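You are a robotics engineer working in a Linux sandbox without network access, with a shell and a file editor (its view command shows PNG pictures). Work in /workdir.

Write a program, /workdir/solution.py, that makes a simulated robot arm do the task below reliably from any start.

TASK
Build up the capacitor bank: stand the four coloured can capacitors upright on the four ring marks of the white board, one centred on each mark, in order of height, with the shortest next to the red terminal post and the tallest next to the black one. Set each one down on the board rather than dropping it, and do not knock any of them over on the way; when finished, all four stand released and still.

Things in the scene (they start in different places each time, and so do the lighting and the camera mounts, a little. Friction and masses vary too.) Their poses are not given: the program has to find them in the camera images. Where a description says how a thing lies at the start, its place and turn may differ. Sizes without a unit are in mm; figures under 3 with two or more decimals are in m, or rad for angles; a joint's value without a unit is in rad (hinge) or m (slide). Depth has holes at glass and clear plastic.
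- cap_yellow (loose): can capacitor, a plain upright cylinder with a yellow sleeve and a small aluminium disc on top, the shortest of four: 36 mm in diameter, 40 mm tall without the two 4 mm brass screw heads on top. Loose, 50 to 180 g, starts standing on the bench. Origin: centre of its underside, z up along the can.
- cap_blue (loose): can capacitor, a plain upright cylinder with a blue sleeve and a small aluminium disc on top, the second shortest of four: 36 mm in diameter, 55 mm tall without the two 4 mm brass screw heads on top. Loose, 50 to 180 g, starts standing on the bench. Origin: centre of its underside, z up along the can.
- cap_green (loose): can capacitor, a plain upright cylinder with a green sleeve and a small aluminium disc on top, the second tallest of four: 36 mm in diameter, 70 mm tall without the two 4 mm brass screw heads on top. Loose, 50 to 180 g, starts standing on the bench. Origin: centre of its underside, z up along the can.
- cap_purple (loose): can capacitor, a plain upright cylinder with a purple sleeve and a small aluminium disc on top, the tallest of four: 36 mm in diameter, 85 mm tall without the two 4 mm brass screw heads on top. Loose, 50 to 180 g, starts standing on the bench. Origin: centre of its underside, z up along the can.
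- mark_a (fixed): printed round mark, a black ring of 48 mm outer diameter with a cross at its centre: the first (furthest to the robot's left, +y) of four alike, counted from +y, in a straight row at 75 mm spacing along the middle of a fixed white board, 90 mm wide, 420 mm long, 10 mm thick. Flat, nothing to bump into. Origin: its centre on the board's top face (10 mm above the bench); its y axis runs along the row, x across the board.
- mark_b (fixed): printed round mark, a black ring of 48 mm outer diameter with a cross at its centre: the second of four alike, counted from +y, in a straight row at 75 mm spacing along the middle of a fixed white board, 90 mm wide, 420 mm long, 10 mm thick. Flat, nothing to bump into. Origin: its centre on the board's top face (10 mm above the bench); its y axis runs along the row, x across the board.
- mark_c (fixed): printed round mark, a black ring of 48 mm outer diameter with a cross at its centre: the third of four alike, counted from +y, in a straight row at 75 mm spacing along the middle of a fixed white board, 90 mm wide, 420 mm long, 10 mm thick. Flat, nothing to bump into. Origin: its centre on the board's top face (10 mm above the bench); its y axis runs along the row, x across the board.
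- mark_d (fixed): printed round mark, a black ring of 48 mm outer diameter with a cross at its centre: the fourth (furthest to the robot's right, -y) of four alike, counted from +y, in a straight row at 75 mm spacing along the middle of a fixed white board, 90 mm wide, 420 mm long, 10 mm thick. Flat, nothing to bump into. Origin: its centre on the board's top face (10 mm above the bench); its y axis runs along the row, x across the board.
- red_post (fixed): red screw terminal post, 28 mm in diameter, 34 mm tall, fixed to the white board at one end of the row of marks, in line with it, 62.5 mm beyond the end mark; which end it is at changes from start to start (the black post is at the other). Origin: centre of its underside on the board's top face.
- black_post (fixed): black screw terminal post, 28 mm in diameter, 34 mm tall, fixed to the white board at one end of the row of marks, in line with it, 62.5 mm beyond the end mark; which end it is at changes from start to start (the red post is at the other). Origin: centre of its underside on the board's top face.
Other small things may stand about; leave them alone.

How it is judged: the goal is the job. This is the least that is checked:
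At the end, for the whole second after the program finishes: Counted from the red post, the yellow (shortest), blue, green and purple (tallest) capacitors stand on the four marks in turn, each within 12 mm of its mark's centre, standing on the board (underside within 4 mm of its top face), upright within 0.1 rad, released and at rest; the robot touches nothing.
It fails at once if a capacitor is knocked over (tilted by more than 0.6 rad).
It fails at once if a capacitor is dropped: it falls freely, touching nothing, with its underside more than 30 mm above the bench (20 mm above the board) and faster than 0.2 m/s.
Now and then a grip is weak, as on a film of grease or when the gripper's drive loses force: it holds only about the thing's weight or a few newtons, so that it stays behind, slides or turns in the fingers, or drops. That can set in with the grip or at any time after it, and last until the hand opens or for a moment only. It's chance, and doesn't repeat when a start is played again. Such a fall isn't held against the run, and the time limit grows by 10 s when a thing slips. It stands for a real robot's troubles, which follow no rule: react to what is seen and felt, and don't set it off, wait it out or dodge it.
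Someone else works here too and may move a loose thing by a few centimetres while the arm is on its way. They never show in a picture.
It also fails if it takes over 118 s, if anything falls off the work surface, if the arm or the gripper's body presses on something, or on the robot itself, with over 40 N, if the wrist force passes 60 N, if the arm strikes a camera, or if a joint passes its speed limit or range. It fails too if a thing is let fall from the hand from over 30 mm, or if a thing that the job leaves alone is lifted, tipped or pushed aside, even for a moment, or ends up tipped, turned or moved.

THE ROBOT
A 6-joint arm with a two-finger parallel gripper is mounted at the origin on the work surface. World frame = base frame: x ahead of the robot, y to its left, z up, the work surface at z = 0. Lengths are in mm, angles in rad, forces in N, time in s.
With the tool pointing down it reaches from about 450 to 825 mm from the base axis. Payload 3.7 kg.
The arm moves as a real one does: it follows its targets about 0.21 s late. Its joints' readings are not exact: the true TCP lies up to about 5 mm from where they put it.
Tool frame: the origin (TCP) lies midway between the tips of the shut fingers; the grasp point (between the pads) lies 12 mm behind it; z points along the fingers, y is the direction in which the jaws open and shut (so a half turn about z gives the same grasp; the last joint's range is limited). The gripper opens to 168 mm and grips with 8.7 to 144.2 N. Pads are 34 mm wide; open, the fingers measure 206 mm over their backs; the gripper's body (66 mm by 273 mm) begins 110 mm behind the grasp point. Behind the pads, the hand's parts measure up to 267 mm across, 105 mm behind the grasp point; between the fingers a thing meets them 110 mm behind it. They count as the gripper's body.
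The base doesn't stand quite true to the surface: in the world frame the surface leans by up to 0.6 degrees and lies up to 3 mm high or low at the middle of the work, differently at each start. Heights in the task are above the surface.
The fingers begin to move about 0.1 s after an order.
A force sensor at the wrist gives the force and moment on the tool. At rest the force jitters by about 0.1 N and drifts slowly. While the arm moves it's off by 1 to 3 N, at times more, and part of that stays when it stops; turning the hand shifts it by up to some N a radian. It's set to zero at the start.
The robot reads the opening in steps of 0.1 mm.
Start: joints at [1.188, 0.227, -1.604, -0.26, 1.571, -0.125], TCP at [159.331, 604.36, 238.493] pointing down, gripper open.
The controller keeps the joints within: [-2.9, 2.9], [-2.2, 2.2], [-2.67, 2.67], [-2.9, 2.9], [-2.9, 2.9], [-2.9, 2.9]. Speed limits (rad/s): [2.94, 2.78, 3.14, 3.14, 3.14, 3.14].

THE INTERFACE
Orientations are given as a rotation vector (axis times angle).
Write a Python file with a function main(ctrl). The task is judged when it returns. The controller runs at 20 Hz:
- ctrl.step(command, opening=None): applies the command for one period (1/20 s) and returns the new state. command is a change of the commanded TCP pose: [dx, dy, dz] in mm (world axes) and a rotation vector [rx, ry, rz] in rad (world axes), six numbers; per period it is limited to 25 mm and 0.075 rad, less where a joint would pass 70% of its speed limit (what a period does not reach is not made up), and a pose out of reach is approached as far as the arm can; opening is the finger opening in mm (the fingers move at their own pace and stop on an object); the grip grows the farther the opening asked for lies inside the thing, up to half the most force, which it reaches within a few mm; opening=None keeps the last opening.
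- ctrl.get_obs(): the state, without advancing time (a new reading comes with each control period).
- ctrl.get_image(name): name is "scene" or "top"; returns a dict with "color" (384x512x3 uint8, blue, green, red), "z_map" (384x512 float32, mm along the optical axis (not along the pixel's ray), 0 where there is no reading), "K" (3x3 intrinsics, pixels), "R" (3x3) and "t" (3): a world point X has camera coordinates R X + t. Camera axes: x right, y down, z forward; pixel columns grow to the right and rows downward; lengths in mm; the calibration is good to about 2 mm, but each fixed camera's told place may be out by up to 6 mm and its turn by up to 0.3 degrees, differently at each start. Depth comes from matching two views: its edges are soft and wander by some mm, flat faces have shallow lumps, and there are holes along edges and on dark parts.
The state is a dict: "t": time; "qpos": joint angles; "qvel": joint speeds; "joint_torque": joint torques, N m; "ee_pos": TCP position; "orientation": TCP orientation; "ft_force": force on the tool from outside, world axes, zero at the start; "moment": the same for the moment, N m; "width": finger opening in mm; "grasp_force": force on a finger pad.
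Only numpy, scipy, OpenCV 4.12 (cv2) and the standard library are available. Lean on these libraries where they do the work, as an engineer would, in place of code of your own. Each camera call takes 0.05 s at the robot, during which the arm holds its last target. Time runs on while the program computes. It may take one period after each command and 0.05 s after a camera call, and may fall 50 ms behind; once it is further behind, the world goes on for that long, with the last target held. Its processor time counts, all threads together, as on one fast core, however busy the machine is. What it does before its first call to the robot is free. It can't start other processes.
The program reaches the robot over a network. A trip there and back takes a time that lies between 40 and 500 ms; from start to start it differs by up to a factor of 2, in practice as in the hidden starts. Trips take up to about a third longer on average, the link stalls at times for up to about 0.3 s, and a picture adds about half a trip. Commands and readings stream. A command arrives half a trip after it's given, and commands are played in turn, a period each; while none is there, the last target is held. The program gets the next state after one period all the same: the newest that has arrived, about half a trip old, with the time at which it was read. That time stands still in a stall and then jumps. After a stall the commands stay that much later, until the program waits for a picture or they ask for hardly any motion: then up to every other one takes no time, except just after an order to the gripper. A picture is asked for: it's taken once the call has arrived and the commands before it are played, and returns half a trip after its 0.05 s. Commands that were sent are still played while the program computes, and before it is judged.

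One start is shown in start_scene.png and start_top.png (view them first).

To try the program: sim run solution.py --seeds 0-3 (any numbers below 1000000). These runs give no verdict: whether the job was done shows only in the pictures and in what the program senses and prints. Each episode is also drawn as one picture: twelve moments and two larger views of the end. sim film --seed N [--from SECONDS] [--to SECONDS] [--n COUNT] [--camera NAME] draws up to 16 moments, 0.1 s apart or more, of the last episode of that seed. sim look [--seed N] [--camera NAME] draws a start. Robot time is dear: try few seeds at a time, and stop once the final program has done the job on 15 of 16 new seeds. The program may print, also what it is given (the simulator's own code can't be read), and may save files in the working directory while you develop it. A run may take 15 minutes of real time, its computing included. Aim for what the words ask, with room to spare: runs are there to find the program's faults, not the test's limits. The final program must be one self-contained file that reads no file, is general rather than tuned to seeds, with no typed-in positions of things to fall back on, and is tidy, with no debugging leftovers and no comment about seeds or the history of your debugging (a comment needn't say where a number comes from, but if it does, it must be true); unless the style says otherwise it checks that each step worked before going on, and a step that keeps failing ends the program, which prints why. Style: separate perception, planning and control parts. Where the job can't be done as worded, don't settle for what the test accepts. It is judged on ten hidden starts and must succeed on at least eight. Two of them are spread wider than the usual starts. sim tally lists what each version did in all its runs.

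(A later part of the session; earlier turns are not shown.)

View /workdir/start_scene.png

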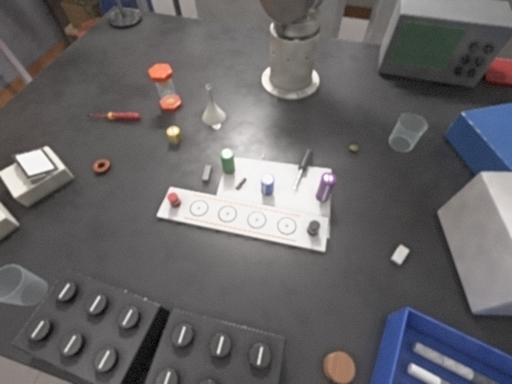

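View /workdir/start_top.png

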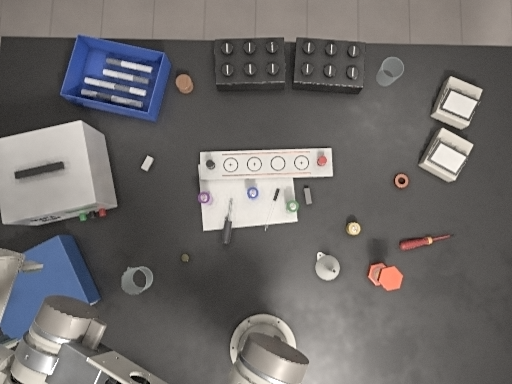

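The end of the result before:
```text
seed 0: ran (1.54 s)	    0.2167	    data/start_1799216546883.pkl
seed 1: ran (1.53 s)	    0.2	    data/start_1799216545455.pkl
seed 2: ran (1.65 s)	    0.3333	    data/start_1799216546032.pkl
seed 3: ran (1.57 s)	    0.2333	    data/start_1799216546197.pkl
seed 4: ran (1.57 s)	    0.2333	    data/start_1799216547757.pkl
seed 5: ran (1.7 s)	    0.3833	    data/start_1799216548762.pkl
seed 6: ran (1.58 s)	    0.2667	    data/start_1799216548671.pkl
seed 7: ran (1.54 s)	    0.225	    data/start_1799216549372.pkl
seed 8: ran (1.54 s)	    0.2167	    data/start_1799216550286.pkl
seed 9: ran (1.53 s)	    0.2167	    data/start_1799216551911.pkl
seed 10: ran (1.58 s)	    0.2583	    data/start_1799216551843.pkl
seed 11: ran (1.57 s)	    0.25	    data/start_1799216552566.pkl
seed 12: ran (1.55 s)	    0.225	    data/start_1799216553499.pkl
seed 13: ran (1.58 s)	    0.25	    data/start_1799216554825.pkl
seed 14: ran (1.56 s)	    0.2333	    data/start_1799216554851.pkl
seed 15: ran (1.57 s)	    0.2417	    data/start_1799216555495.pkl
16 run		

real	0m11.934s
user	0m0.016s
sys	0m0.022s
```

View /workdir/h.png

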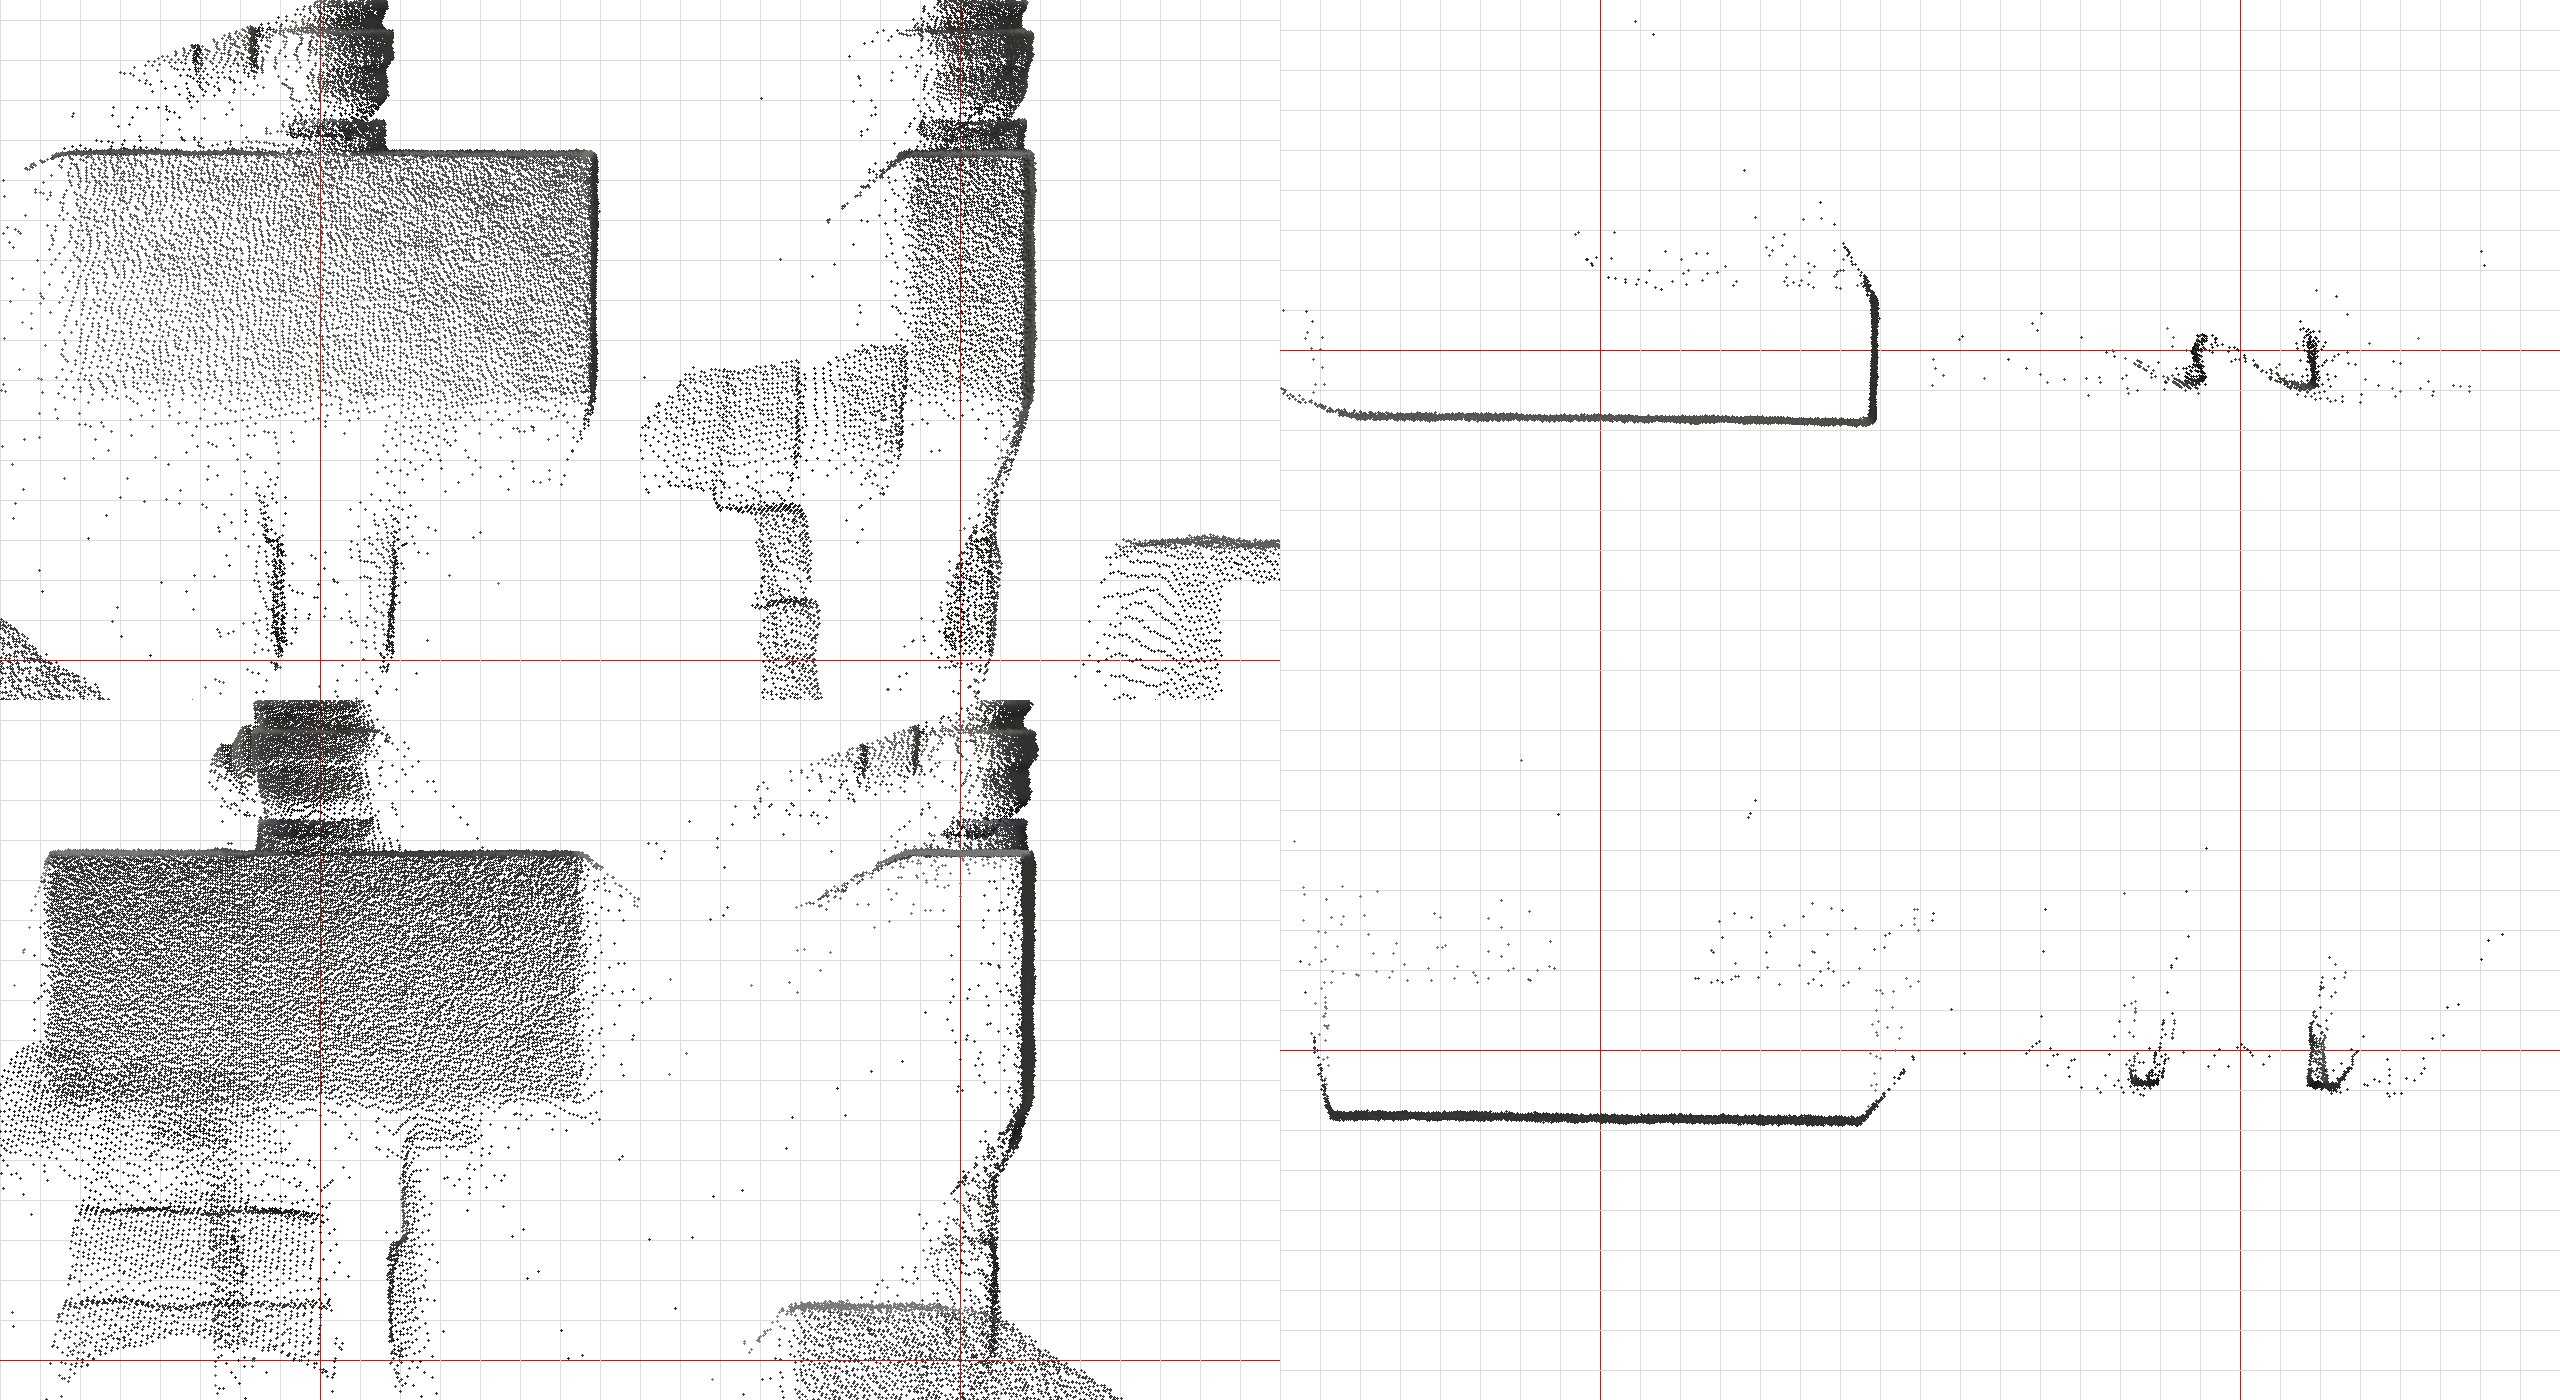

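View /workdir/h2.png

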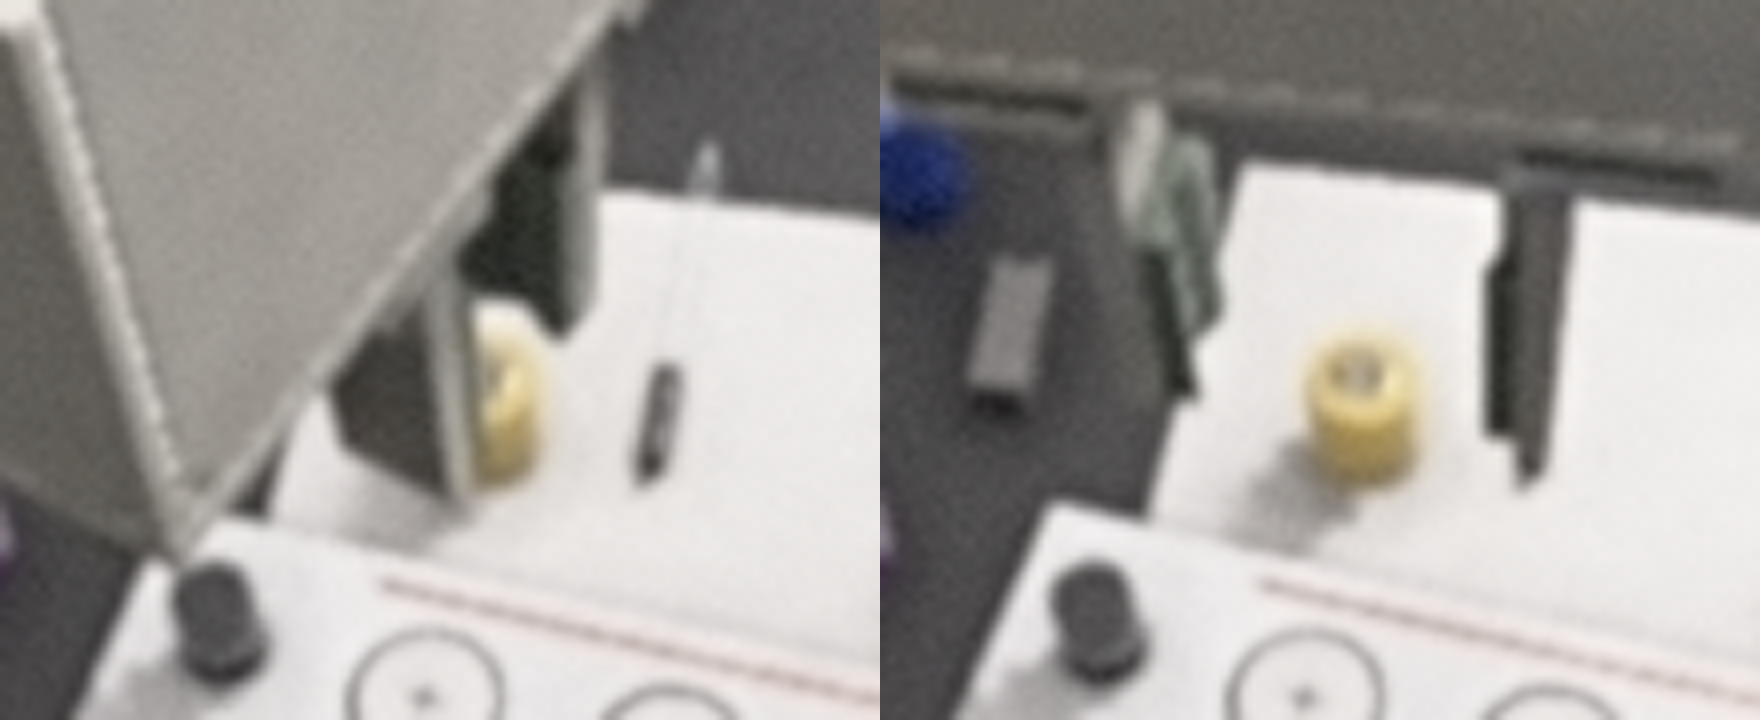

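```bash
cd /workdir; python3 - <<'E'
import os
ids="46883 45455 46032 46197 47757 48762 48671 49372 50286 51911 51843 52566 53499 54825 54851 55495".split()
for i,k in enumerate(ids): os.rename(f'data/start_17992165{k}.pkl',f'data/s{i}.pkl')
E
cat > v3.py <<'E'
import pickle,cv2,numpy as np
o=[];o2=[]
for i in range(16):
    D=pickle.load(open(f'data/s{i}.pkl','rb')); im=D['scene']
    print(i,np.round(-im['R'].T@im['t']),im['K'][0,0],np.round(-D['top']['R'].T@D['top']['t']))
    c=im['color'][90:280,110:400]
    o.append(cv2.resize(c,None,fx=1.7,fy=1.7))
    h=cv2.cvtColor(cv2.GaussianBlur(c,(0,0),.7),cv2.COLOR_BGR2HSV); ch=h[...,1].astype(int)*h[...,2]/255
    m=(h[...,1]>60)&(ch>20); h[...,1]=255;h[...,2]=255*m
    o2.append(cv2.resize(cv2.cvtColor(h,cv2.COLOR_HSV2BGR),None,fx=1.7,fy=1.7,interpolation=0))
for n,a in(('m1',o),('m2',o2)): cv2.imwrite(n+'.png',np.vstack([np.hstack(a[4*j:4*j+4]) for j in range(4)]))
E
python3 v3.py
```

View /workdir/m1.png

View /workdir/m2.png

```text
0 [863. 139. 648.] 282.5467432805259 [ 327.   -5. 1247.]
1 [870. 122. 603.] 282.5467432805259 [ 320.   14. 1267.]
2 [881. 145. 631.] 282.5467432805259 [ 318.   21. 1270.]
3 [875. 132. 633.] 282.5467432805259 [ 321.    9. 1267.]
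4 [882. 160. 632.] 282.5467432805259 [ 318.    2. 1273.]
5 [869. 125. 630.] 282.5467432805259 [ 319.   14. 1255.]
6 [869. 136. 637.] 282.5467432805259 [ 355.   -3. 1262.]
7 [854. 121. 609.] 282.5467432805259 [ 300.   -7. 1250.]
8 [898. 143. 603.] 282.5467432805259 [ 346.   22. 1261.]
9 [874. 152. 613.] 282.5467432805259 [ 328.   17. 1270.]
10 [870. 145. 628.] 282.5467432805259 [ 355.   -2. 1278.]
11 [855. 161. 628.] 282.5467432805259 [ 311.    9. 1272.]
12 [865. 152. 643.] 282.5467432805259 [ 321.   26. 1258.]
13 [890. 142. 632.] 282.5467432805259 [ 351.    7. 1273.]
14 [878. 135. 625.] 282.5467432805259 [ 335.   17. 1262.]
15 [863. 114. 615.] 282.5467432805259 [ 314.    7. 1268.]
```

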